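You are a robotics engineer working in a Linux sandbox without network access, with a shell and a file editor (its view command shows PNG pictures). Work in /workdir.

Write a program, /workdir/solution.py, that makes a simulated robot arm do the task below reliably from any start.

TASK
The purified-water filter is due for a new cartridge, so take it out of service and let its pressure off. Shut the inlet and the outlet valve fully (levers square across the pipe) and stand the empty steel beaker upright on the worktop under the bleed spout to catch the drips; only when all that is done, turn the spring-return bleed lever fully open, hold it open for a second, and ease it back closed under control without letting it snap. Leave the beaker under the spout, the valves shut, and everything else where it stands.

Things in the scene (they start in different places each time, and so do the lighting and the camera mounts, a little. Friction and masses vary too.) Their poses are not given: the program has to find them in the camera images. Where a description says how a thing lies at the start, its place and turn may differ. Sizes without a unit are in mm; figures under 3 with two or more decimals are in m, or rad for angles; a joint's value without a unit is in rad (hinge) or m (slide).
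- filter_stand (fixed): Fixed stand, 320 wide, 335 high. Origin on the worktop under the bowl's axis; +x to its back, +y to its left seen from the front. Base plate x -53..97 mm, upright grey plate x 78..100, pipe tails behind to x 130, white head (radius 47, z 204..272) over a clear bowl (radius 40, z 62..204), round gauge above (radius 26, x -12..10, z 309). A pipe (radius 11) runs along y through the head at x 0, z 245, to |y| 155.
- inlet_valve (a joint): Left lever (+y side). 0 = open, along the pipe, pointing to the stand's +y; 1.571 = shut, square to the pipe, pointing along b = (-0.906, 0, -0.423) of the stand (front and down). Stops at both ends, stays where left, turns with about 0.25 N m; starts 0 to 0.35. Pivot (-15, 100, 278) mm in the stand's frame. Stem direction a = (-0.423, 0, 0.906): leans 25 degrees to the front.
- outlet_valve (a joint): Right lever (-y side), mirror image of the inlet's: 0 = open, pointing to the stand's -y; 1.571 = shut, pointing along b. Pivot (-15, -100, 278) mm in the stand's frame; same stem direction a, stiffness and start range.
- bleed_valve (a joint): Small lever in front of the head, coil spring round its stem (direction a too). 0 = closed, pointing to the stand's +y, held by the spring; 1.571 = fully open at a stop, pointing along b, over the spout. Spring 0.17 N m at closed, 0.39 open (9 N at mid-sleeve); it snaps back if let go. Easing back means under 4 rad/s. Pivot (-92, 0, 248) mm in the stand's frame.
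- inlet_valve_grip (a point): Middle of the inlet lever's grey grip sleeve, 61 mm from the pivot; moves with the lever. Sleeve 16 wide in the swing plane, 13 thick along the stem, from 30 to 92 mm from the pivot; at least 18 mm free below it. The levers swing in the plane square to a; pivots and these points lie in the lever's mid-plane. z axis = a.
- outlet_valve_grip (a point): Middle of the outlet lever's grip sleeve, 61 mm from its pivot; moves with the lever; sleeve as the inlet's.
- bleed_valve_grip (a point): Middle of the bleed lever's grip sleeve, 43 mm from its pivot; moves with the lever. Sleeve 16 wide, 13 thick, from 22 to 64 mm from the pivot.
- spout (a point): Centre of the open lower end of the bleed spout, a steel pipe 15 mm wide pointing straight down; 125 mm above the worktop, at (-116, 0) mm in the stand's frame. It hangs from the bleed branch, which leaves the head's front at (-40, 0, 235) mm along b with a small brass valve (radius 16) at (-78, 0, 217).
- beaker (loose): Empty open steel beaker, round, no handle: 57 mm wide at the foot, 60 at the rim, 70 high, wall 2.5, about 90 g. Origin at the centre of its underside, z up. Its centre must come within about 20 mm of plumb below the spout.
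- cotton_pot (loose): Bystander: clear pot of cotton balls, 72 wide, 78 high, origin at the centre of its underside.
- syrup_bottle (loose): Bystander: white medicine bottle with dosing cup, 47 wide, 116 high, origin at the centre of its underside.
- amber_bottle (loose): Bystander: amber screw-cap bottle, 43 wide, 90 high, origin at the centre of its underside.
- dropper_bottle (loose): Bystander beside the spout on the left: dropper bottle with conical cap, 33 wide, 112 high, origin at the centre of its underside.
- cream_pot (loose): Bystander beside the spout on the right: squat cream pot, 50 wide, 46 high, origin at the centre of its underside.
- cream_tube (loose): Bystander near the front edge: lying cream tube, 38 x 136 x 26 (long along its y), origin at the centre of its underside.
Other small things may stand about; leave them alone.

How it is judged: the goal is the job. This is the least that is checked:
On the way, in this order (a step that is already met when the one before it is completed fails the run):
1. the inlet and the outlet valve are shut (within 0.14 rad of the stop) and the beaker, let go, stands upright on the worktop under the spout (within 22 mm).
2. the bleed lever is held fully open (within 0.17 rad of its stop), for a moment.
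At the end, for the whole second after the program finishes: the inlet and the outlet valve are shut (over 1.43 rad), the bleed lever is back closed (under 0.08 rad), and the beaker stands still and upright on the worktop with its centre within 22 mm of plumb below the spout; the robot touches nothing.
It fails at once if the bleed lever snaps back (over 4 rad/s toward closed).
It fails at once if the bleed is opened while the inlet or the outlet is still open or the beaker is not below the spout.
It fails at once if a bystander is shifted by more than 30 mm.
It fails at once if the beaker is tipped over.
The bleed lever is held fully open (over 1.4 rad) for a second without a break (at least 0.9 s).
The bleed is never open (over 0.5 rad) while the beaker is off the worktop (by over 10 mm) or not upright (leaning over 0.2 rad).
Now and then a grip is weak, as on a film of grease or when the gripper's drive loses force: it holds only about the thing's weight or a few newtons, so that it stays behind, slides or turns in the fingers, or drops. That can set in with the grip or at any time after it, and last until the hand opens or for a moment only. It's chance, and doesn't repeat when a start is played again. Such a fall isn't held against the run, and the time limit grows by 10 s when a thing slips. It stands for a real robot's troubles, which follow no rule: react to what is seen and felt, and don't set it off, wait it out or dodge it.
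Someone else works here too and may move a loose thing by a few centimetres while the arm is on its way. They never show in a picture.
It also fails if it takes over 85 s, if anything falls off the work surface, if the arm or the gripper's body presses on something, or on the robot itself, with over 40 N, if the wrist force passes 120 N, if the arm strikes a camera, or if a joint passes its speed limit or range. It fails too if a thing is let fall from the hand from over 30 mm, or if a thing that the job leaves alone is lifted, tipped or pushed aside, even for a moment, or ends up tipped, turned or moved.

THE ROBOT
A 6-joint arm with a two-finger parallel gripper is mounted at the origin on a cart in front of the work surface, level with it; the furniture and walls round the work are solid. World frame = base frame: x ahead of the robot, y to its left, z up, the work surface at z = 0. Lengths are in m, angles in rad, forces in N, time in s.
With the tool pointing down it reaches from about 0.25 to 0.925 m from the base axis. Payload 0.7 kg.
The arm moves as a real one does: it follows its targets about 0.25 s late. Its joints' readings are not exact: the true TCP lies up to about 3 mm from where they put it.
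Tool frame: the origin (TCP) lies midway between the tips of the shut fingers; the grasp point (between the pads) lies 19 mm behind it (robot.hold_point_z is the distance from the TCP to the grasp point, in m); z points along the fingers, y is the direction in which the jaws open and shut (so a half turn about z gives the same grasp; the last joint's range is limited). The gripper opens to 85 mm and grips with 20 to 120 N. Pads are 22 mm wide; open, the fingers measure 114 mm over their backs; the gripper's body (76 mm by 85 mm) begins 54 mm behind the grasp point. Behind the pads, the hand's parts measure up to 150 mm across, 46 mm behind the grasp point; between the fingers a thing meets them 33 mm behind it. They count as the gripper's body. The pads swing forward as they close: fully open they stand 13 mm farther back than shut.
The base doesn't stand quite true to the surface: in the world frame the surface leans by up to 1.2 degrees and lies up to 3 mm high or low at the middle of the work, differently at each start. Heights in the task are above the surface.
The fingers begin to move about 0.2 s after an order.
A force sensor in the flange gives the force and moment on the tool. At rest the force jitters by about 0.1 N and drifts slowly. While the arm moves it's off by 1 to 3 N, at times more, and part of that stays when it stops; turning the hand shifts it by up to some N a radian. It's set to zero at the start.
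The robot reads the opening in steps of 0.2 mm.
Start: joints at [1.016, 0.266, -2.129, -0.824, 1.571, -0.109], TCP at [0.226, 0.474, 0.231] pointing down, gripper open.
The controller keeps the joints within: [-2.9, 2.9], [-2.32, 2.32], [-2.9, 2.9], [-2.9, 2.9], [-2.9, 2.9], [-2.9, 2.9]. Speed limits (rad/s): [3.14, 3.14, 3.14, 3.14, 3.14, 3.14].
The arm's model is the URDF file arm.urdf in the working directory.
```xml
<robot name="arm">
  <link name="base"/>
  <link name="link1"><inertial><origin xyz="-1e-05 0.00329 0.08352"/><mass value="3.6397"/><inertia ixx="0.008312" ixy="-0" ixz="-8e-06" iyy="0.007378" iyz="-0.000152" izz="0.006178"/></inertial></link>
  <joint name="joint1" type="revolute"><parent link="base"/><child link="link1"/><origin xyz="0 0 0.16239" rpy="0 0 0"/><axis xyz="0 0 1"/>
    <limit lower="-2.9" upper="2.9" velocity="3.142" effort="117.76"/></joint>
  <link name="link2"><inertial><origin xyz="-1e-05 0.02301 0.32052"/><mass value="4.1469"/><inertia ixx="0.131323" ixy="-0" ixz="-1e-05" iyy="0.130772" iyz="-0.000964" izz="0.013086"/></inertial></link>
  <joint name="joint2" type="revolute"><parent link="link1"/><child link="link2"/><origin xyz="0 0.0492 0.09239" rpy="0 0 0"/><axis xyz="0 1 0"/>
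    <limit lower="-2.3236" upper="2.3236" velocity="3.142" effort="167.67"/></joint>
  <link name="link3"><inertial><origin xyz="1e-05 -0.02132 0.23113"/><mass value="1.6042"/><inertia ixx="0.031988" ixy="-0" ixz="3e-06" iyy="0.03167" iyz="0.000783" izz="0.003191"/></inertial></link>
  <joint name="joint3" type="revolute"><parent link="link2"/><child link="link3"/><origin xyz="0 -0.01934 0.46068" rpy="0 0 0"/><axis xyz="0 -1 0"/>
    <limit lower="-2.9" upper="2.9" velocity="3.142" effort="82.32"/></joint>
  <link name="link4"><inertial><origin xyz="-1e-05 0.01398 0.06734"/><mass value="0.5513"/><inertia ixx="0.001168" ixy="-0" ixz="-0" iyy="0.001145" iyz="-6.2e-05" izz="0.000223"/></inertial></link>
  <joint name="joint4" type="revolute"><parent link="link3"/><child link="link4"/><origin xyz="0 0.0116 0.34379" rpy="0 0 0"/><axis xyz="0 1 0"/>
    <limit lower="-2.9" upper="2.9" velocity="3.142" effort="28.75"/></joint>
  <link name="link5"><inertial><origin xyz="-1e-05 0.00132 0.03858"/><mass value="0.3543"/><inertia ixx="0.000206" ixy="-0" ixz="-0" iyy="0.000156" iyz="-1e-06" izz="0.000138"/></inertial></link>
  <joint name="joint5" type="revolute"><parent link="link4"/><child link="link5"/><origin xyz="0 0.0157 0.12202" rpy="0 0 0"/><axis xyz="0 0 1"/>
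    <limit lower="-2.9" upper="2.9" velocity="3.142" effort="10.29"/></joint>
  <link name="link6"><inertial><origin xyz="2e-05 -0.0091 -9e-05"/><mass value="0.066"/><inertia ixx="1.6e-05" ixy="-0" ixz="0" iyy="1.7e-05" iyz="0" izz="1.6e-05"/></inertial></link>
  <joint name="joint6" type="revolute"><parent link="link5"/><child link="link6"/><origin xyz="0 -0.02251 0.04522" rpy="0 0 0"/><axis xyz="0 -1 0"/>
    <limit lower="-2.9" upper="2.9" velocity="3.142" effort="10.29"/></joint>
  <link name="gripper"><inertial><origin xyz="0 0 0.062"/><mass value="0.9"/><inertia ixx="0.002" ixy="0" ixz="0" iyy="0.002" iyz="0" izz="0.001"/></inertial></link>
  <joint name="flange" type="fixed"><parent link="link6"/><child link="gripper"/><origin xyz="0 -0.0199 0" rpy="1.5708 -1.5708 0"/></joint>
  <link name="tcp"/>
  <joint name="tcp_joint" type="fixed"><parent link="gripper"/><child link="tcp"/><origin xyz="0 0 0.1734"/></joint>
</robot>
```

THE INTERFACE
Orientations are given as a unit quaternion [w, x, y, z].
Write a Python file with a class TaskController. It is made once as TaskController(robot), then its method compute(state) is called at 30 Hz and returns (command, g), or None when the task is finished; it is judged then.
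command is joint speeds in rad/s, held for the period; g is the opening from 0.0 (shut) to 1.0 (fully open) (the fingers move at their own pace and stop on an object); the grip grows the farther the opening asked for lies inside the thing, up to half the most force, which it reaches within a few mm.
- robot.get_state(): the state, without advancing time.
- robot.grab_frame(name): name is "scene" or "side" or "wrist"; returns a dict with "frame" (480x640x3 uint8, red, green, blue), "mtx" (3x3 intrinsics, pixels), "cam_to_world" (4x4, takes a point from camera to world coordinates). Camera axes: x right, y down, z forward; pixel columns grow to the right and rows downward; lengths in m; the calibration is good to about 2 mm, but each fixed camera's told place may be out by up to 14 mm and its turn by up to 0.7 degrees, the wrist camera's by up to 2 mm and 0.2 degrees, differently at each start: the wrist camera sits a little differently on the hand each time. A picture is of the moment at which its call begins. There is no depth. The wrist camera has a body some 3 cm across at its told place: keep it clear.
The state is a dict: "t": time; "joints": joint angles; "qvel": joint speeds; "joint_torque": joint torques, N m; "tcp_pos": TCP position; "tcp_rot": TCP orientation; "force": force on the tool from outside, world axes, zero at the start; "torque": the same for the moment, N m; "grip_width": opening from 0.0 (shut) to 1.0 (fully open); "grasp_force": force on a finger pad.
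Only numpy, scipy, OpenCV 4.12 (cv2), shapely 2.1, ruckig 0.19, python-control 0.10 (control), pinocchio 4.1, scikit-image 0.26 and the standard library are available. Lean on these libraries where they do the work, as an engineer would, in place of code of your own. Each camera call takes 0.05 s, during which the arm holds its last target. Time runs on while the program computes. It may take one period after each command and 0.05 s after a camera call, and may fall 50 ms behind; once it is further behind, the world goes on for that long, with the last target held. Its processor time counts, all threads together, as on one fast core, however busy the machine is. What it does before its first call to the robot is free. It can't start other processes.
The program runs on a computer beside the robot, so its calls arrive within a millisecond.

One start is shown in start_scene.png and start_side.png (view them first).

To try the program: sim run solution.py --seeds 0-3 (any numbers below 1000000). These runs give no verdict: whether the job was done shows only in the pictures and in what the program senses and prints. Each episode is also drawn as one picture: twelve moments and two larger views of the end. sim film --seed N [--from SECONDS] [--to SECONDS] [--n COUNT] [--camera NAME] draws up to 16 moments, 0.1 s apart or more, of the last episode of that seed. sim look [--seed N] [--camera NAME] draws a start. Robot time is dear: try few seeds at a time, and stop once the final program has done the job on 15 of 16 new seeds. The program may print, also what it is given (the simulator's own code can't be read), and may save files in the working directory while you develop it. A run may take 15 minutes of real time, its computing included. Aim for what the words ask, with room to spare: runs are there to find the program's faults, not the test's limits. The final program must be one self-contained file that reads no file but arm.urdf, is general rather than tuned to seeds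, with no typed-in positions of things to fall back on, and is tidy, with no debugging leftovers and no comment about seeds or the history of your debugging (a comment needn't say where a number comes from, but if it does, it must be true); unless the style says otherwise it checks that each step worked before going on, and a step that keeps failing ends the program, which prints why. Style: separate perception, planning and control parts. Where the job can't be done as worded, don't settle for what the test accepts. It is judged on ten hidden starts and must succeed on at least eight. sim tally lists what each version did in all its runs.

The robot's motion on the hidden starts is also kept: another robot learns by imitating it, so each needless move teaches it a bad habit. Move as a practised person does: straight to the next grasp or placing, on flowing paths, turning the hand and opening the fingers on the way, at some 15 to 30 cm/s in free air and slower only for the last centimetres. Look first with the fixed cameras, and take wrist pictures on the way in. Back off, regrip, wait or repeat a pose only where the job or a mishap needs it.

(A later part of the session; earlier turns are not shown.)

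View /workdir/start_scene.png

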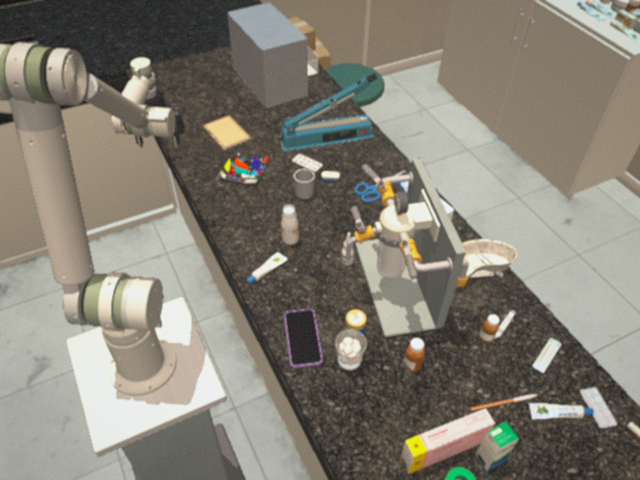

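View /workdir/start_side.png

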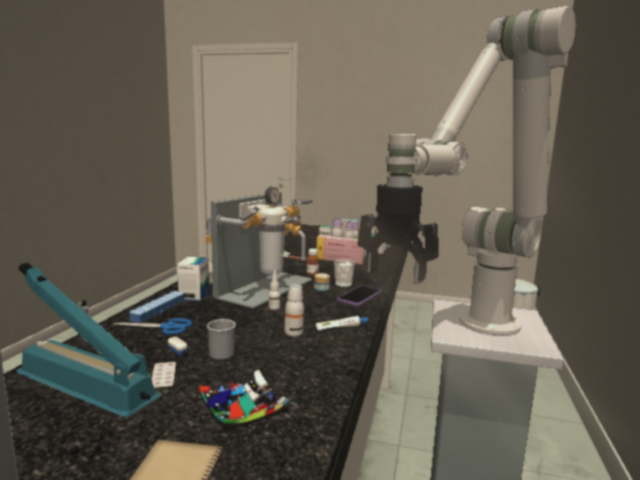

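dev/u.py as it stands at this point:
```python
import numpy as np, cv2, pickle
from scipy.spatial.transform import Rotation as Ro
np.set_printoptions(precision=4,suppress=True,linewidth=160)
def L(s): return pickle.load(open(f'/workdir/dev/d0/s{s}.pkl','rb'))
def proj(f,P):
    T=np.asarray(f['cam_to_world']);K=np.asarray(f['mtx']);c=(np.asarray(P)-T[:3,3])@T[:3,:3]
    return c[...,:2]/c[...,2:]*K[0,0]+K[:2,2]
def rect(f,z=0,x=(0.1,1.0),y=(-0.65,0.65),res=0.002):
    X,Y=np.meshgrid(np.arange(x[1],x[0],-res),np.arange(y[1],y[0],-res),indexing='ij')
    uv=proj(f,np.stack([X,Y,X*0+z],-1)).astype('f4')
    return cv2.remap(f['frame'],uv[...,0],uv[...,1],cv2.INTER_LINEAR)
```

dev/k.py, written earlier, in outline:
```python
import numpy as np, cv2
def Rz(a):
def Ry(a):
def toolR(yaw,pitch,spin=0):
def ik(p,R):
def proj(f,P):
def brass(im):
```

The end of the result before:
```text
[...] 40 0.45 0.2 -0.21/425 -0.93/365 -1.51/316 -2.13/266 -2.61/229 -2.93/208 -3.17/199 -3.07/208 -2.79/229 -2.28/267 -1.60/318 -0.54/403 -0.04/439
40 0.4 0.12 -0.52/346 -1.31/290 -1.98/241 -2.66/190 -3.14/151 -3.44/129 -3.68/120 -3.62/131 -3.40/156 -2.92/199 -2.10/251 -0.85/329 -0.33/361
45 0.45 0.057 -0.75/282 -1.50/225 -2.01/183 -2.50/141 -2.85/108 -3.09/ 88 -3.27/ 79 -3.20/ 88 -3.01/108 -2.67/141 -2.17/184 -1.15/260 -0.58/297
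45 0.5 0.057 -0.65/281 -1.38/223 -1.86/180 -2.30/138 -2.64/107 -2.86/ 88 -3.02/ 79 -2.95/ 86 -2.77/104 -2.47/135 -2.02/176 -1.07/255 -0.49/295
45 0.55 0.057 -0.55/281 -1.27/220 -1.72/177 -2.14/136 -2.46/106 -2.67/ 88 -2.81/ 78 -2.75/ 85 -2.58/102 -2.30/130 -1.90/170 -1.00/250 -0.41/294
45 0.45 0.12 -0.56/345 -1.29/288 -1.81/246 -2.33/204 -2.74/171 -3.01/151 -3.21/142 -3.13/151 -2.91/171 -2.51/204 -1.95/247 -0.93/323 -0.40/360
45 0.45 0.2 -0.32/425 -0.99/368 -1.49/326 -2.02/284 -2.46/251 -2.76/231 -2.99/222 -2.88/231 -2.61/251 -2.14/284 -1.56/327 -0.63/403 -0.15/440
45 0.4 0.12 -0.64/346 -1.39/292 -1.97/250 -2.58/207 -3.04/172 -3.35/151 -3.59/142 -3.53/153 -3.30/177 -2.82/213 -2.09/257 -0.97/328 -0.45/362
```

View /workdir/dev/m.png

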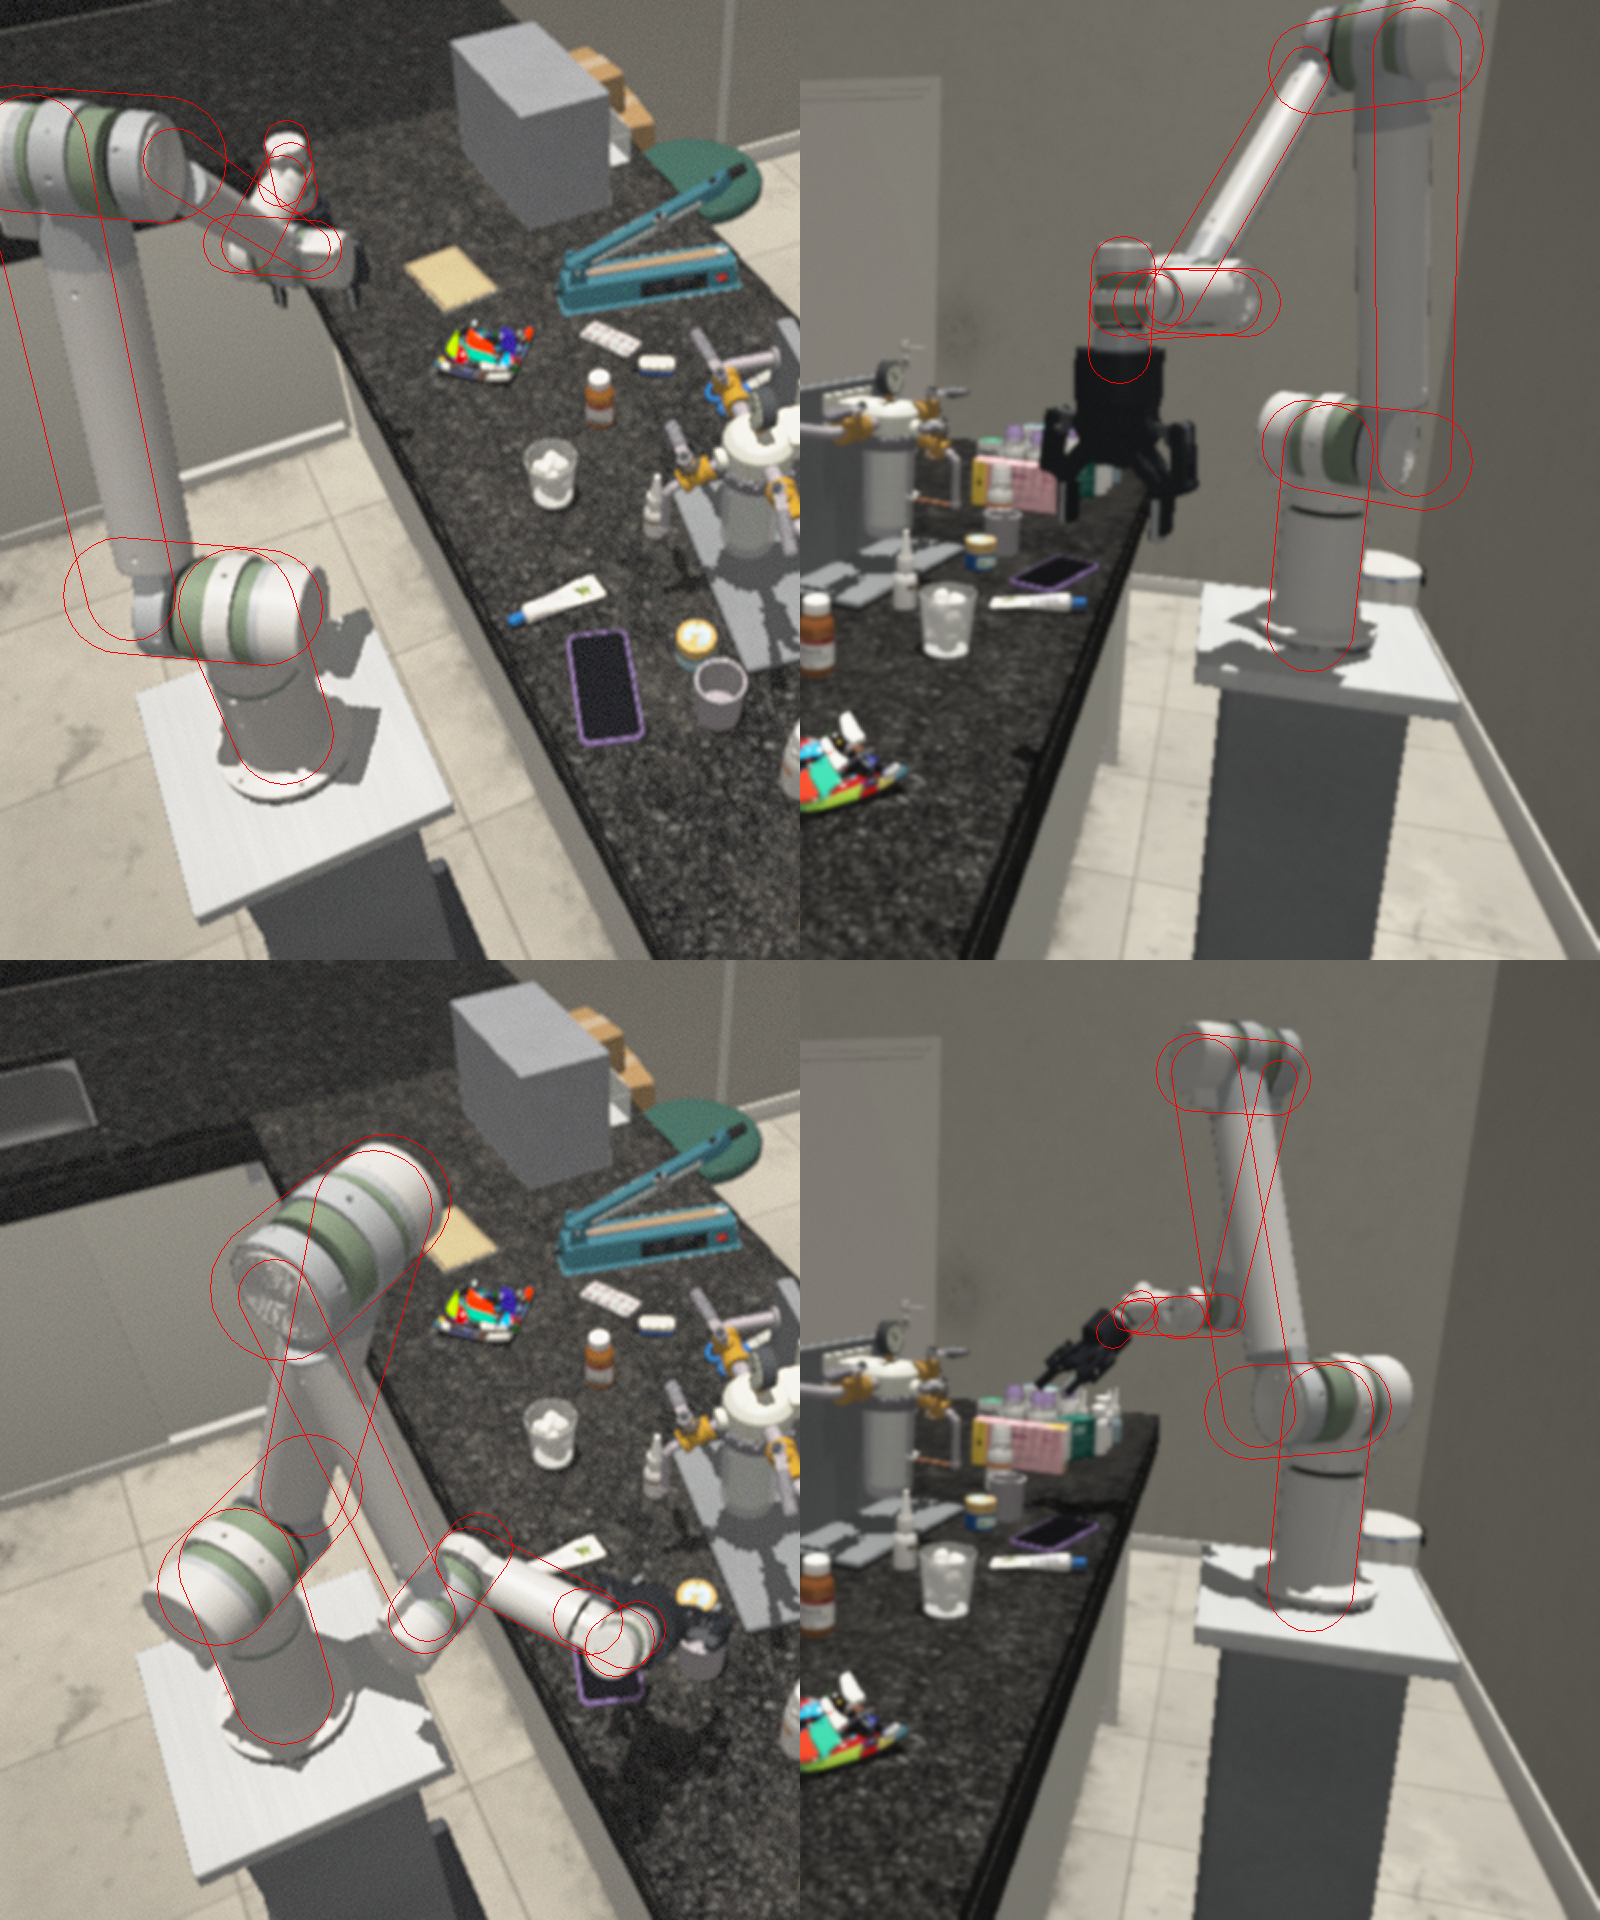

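```bash
cd /workdir/dev; cat > t1.py <<'E'
from u import *
from k import Rz
import time
from scipy.optimize import least_squares
A=np.array([-.423,0,.906]);B=np.array([-.906,0,-.423]);Y=np.array([0,1.,0])
PIV=np.array([[-.015,.1,.278],[-.015,-.1,.278],[-.092,0,.248]])
def patch(f,c,e1,e2,half,res,img):
    T=f['cam_to_world'];n=int(half/res)
    H=f['mtx']@T[:3,:3].T@np.column_stack([e1*res,e2*res,c-n*res*(e1+e2)-T[:3,3]])
    return cv2.warpPerspective(img,H,(2*n+1,2*n+1),flags=cv2.INTER_LINEAR|cv2.WARP_INVERSE_MAP),n
def ringk(r):
    n=int(r+3);y,x=np.mgrid[-n:n+1,-n:n+1].astype('f4');d=np.hypot(x,y)+1e-6;w=np.exp(-.5*((d-r)/.8)**2);w/=w.sum()
    return (w*x/d).astype('f4'),(w*y/d).astype('f4')
rows=[]
for s in (3,8):
    d=pickle.load(open(f'd1/s{s}.pkl','rb'));x,y,yaw=d['coarse'];R=Rz(yaw);o=np.array([x,y,0]);obs=[];ims=[]
    for i,f in enumerate(d['w']):
        g=np.log(cv2.cvtColor(f['frame'],cv2.COLOR_RGB2GRAY).astype('f4')+10)
        for k in range(3):
            c=o+R@(PIV[k]+.008*A);uv=proj(f,c)
            if not(10<uv[0]<630 and 10<uv[1]<470):continue
            p,n=patch(f,c,R@B,R@Y,.035,.0005,g)
            p=cv2.GaussianBlur(p,(0,0),.8);gx=cv2.Sobel(p,-1,1,0)/8;gy=cv2.Sobel(p,-1,0,1)/8;m=np.hypot(gx,gy)+.03
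            best=[]
            for r in (11,12,13,14,15):
                kx,ky=ringk(r);S=cv2.filter2D(gx/m,-1,kx)+cv2.filter2D(gy/m,-1,ky);_,v,_,l=cv2.minMaxLoc(S);best.append((v,r,l))
            v,r,l=max(best);P=c+R@B*(l[0]-n)*.0005+R@Y*(l[1]-n)*.0005
            print(s,i,k,round(v,2),r,l)
            if v>.45: obs.append((f,k,proj(f,P)))
            im=cv2.cvtColor(np.exp(p).clip(0,255).astype('u1'),cv2.COLOR_GRAY2BGR);cv2.circle(im,l,r,(0,0,255));ims.append(im)
    for k in range(3):
        ob=[q for q in obs if q[1]==k]
        r=least_squares(lambda P:np.concatenate([proj(f,P)-u for f,_,u in ob]),o+R@PIV[k],loss='soft_l1');print(k,r.x,np.median(abs(r.fun)),abs(r.fun).max())
    ims+= [ims[0]*0]*(42-len(ims));rows+=[np.hstack(ims[i*14:i*14+14]) for i in range(3)]
cv2.imwrite('m.png',np.vstack(rows))
E
python3 t1.py | tr '\n' ';'
```

View /workdir/dev/m.png

```text
3 6 0 0.71 13 (54, 82);3 7 0 0.72 13 (53, 81);3 8 0 0.77 13 (53, 81);3 9 0 0.75 13 (54, 81);3 10 0 0.74 13 (55, 81);3 11 0 0.74 13 (56, 79);3 11 2 0.79 14 (59, 88);3 12 0 0.77 13 (56, 78);3 12 2 0.77 13 (59, 86);3 13 0 0.75 13 (55, 76);3 13 1 0.77 14 (68, 80);3 13 2 0.81 13 (59, 84);3 14 0 0.48 11 (105, 54);3 14 1 0.69 13 (68, 79);3 14 2 0.6 12 (75, 104);3 15 1 0.71 13 (68, 77);3 15 2 0.62 13 (57, 78);3 16 1 0.74 14 (68, 75);3 17 1 0.65 13 (68, 75);3 18 1 0.65 13 (68, 76);3 19 1 0.69 13 (69, 76);3 20 1 0.73 13 (70, 76);3 21 1 0.52 12 (95, 116);0 [0.6243 0.0829 0.2846] 0.35688296463332847 51.47913396376697;1 [ 0.5856 -0.1144  0.2827] 0.41955866923997576 59.47307715993537;2 [ 0.5299 -0.0008  0.2529] 0.32122453313380106 20.314811267709416;8 4 0 0.69 13 (63, 109);8 5 0 0.79 13 (63, 109);8 5 2 0.6 13 (59, 109);8 6 0 0.79 13 (63, 109);8 6 2 0.58 13 (59, 109);8 7 0 0.78 13 (63, 109);8 7 2 0.58 13 (59, 110);8 8 0 0.79 13 (63, 110);8 9 0 0.81 13 (64, 109);8 10 0 0.81 13 (65, 108);8 11 0 0.82 13 (65, 107);8 11 2 0.68 13 (61, 107);8 12 0 0.82 13 (66, 105);8 12 2 0.81 13 (62, 105);8 13 0 0.84 13 (65, 103);8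 13 1 0.84 13 (60, 108);8 13 2 0.81 13 (61, 104);8 14 1 0.81 13 (60, 106);8 14 2 0.68 13 (60, 101);8 15 1 0.82 13 (59, 104);8 15 2 0.63 13 (59, 99);8 16 1 0.75 13 (59, 103);8 17 1 0.73 13 (59, 103);8 18 1 0.82 13 (60, 104);8 19 1 0.83 13 (62, 104);8 19 2 0.48 11 (76, 35);8 20 1 0.83 13 (64, 102);0 [0.5364 0.2419 0.2831] 0.40695206499481174 1.9195440662209649;1 [0.6012 0.0516 0.2837] 0.44206688601209976 2.2046750467396805;2 [0.4959 0.121  0.2523] 0.6577724033541585 79.18388557886266;
```

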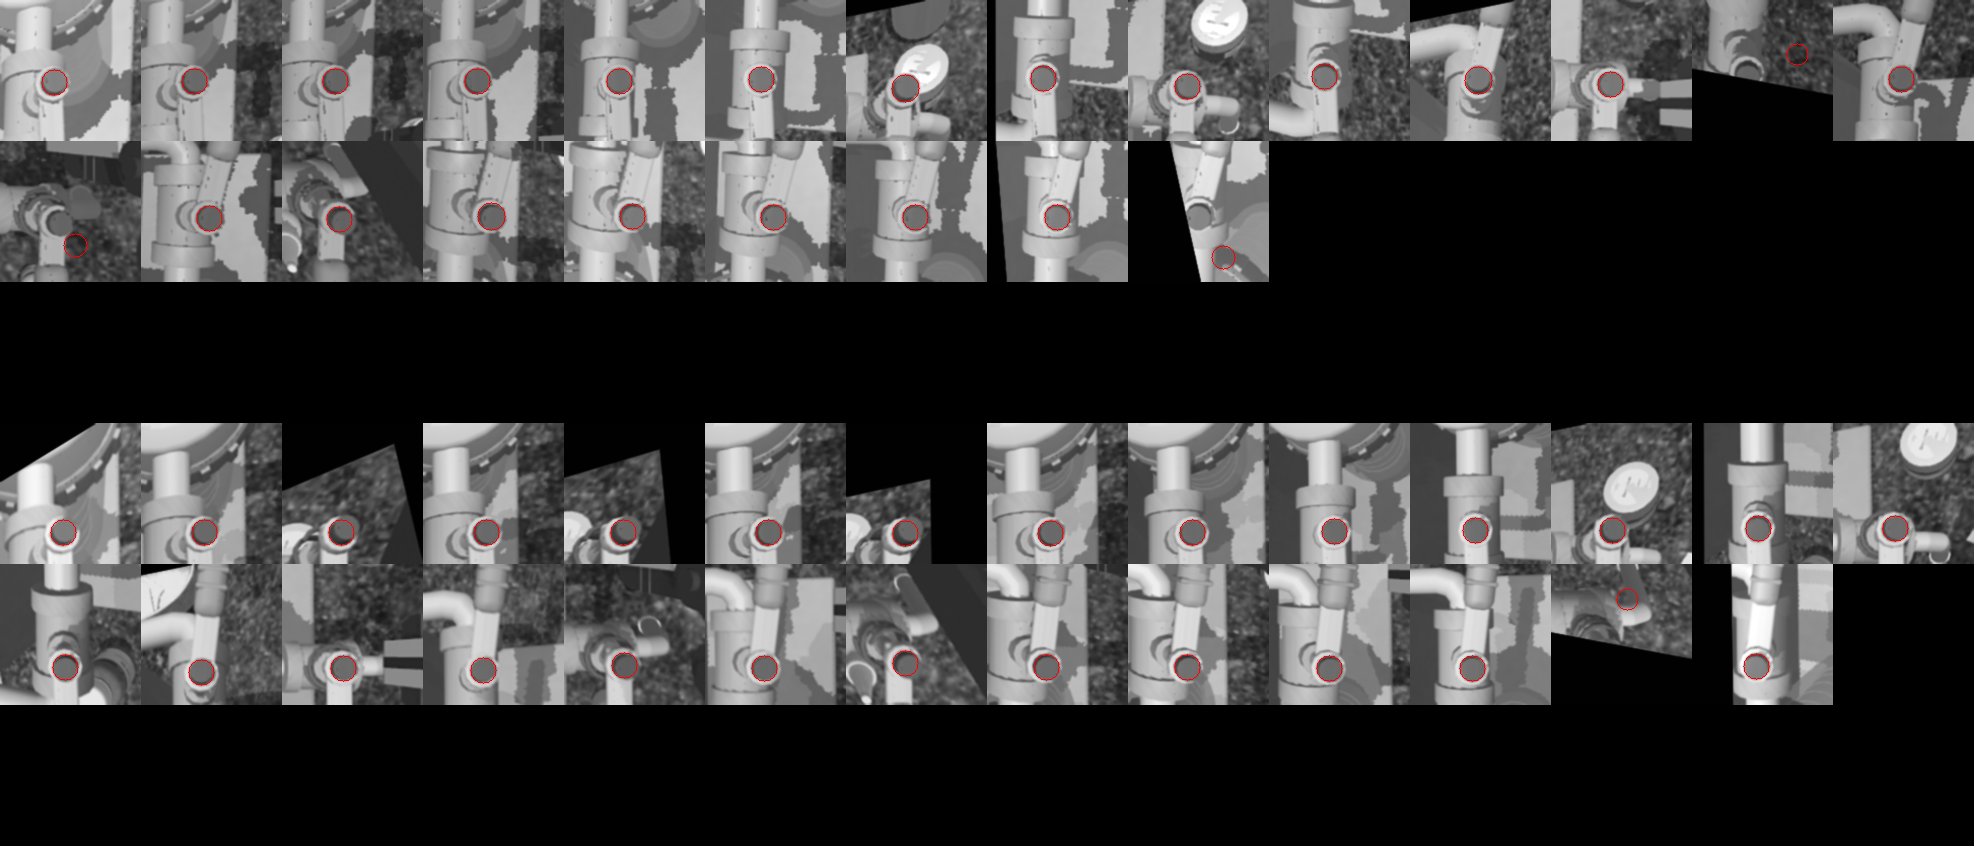

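```bash
cd /workdir/dev; cat > t2.py <<'E'
from u import *
import time
def level(f):
    X,Y=np.meshgrid(np.arange(.3,.8,.01),np.arange(-.5,.5,.01));uv=proj(f,np.stack([X,Y,X*0],-1)).reshape(-1,2).astype(int)
    uv=uv[(uv>=0).all(1)&(uv<[640,480]).all(1)]
    return np.median(cv2.blur(f['frame'].max(2),(5,5))[uv[:,1],uv[:,0]])
out=[]
for s,idx in ((3,(4,13,24)),(8,(4,13,24))):
  d=pickle.load(open(f'd1/s{s}.pkl','rb'))
  for i in idx:
    f=d['w'][i];im=f['frame'];t=time.time()
    g=cv2.cvtColor(im,cv2.COLOR_RGB2GRAY);l=np.log(g.astype('f4')+5)
    hp=abs(cv2.GaussianBlur(l,(0,0),1)-cv2.GaussianBlur(l,(0,0),2.5))
    tex=cv2.medianBlur((hp*1000).clip(0,255).astype('u1'),13)
    med=cv2.medianBlur(g,11)
    out.append(np.hstack([im[...,::-1],cv2.applyColorMap((tex*3.).clip(0,255).astype('u1'),cv2.COLORMAP_JET),cv2.applyColorMap((med*1.5).clip(0,255).astype('u1'),cv2.COLORMAP_JET)]))
    print(time.time()-t,level(f))
cv2.imwrite('m.png',cv2.resize(np.vstack(out),None,fx=.75,fy=.75,interpolation=cv2.INTER_AREA))
out=[]
for s in (7,13,20,11):
    r=[]
    for c,sl in (('scene',np.s_[110:450,170:570]),('side',np.s_[140:480,50:450])):
        f=L(s)[c];im=f['frame'];lv=level(f);print(s,c,lv)
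        med=cv2.medianBlur(im.max(2),5)
        r+=[im[sl][...,::-1],cv2.applyColorMap((med/lv*100.).clip(0,255).astype('u1'),cv2.COLORMAP_JET)[sl]]
    out.append(np.hstack(r))
cv2.imwrite('m2.png',np.vstack(out))
E
python3 t2.py
```

View /workdir/dev/m.png

View /workdir/dev/m2.png

```text
0.1371932029724121 86.0
0.12587571144104004 88.0
0.12632441520690918 111.0
0.12739324569702148 92.0
0.12175250053405762 86.0
0.12376785278320312 109.0
7 scene 79.0
7 side 84.0
13 scene 76.0
13 side 77.0
20 scene 76.0
20 side 61.0
11 scene 78.0
11 side 52.0
```

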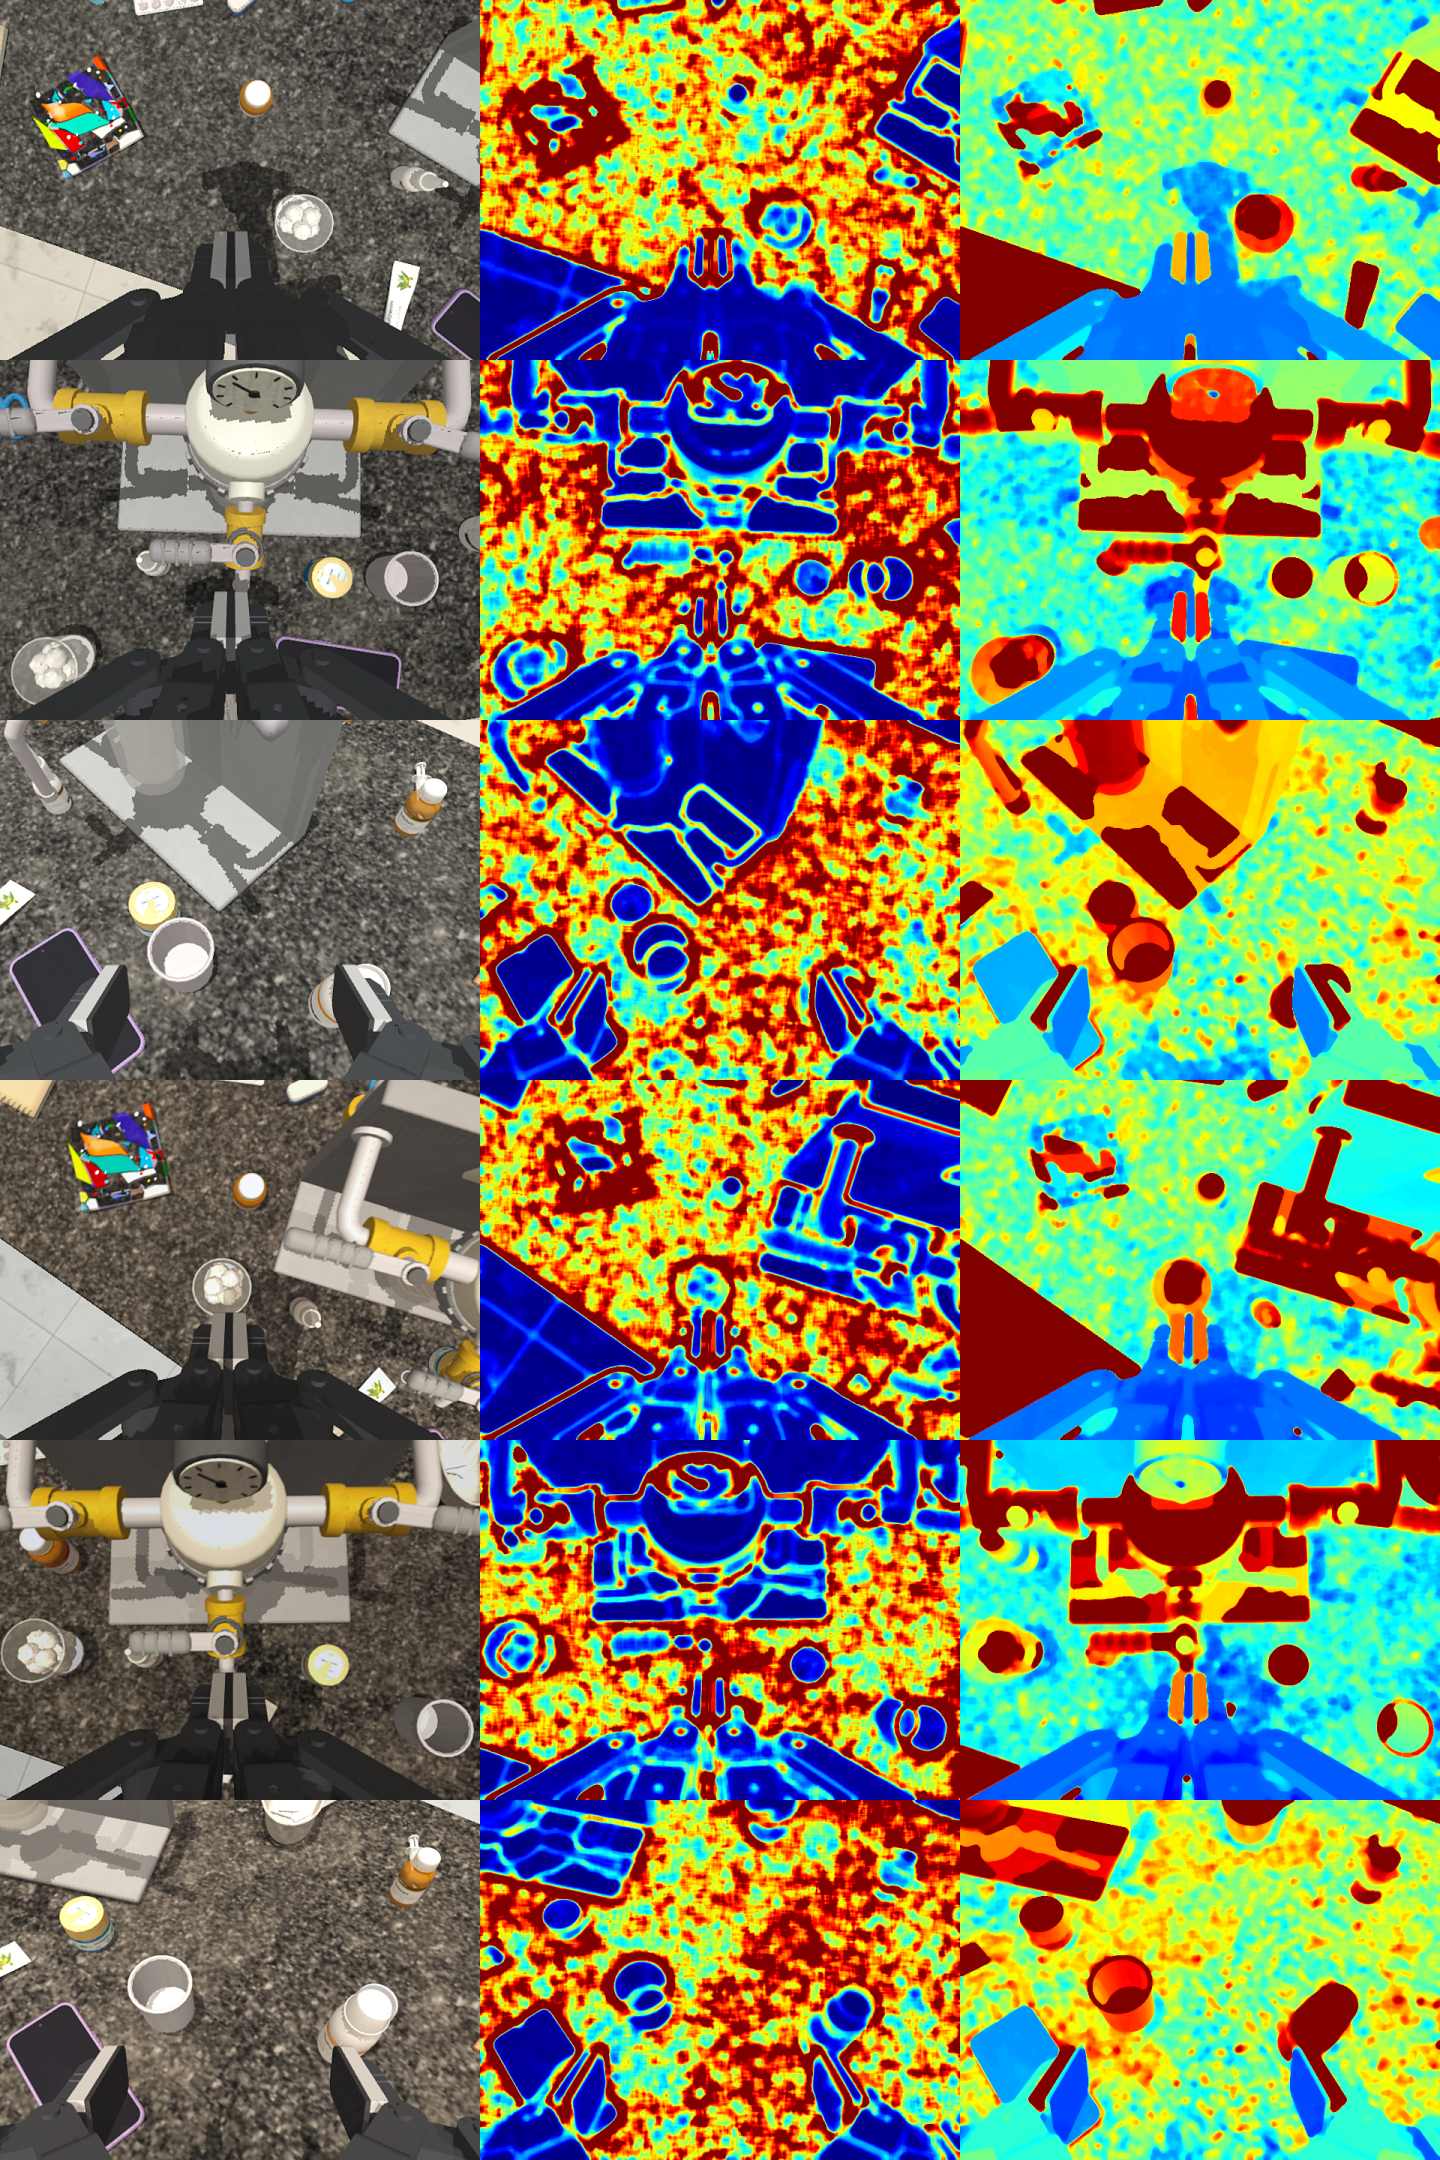

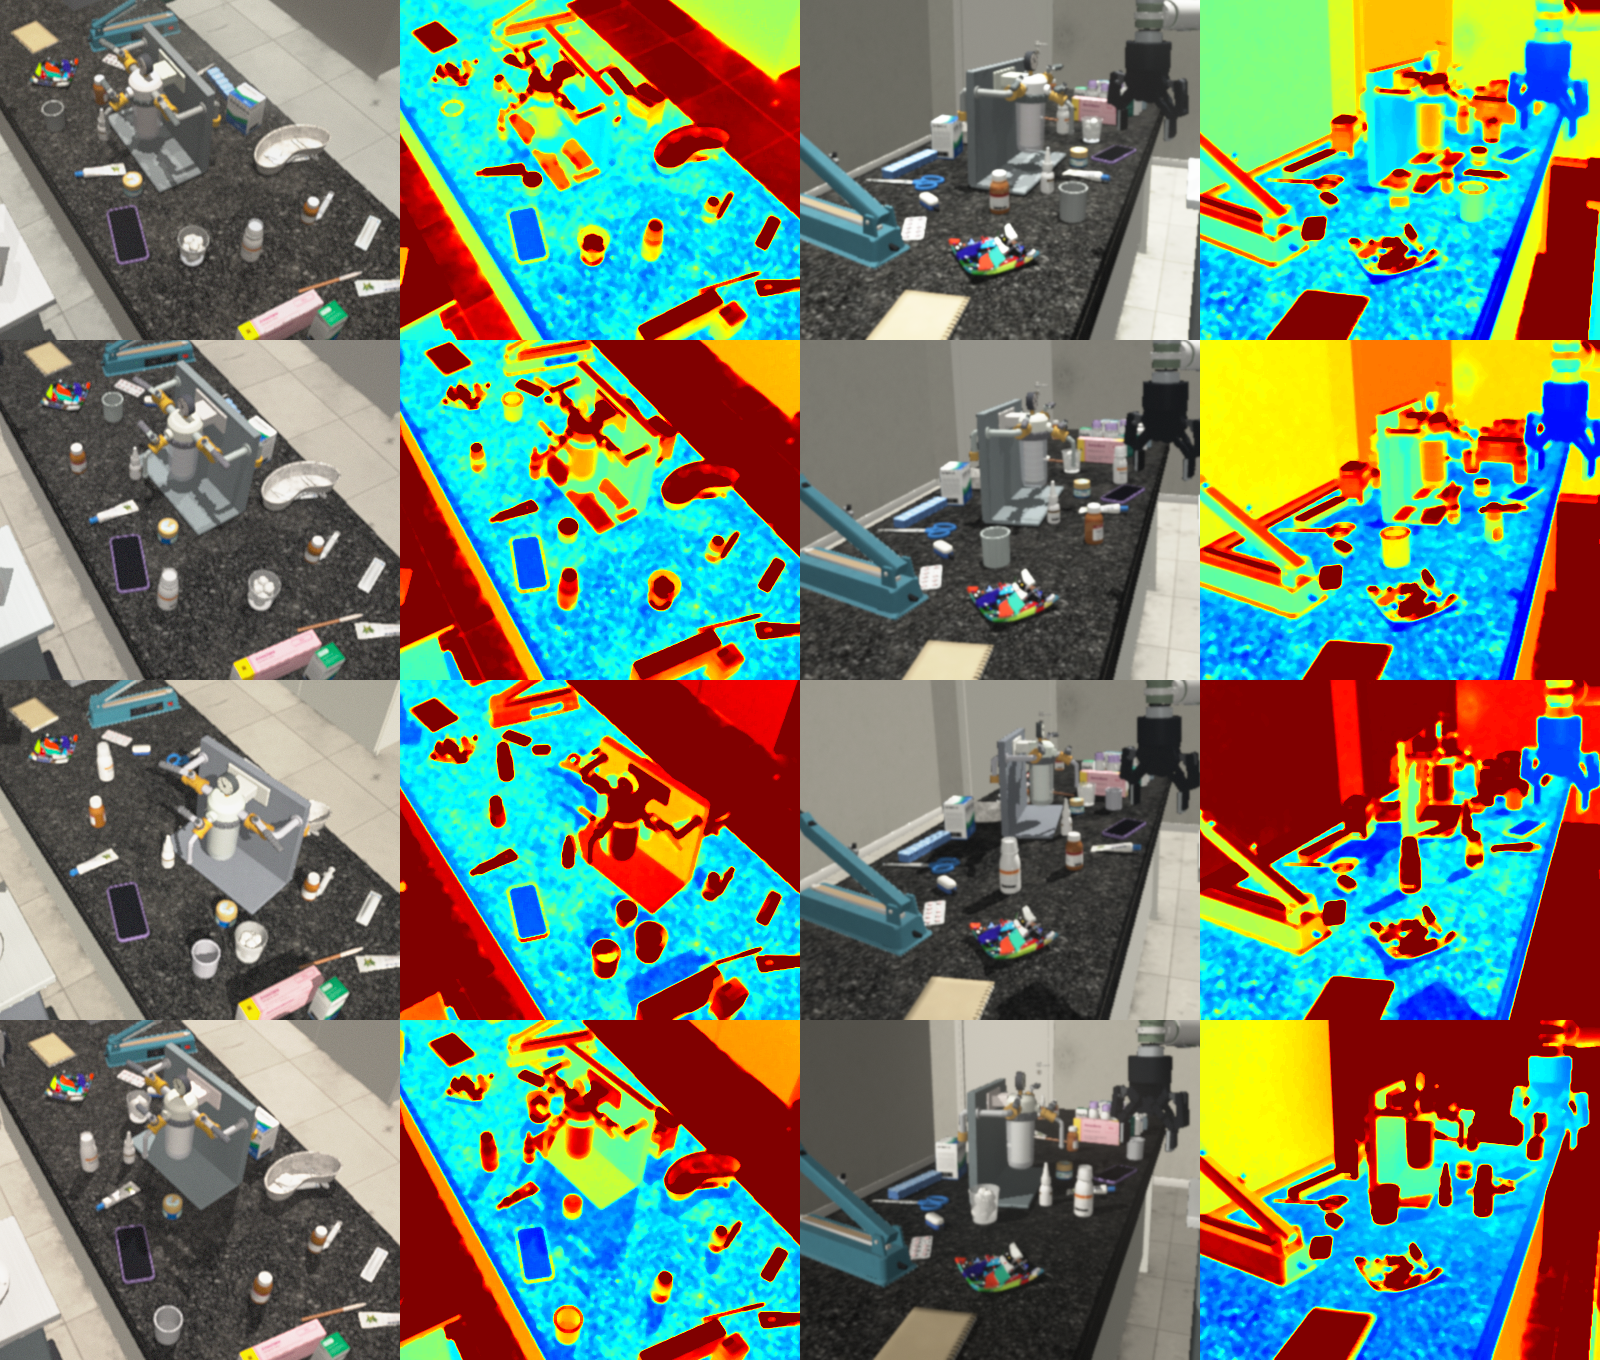

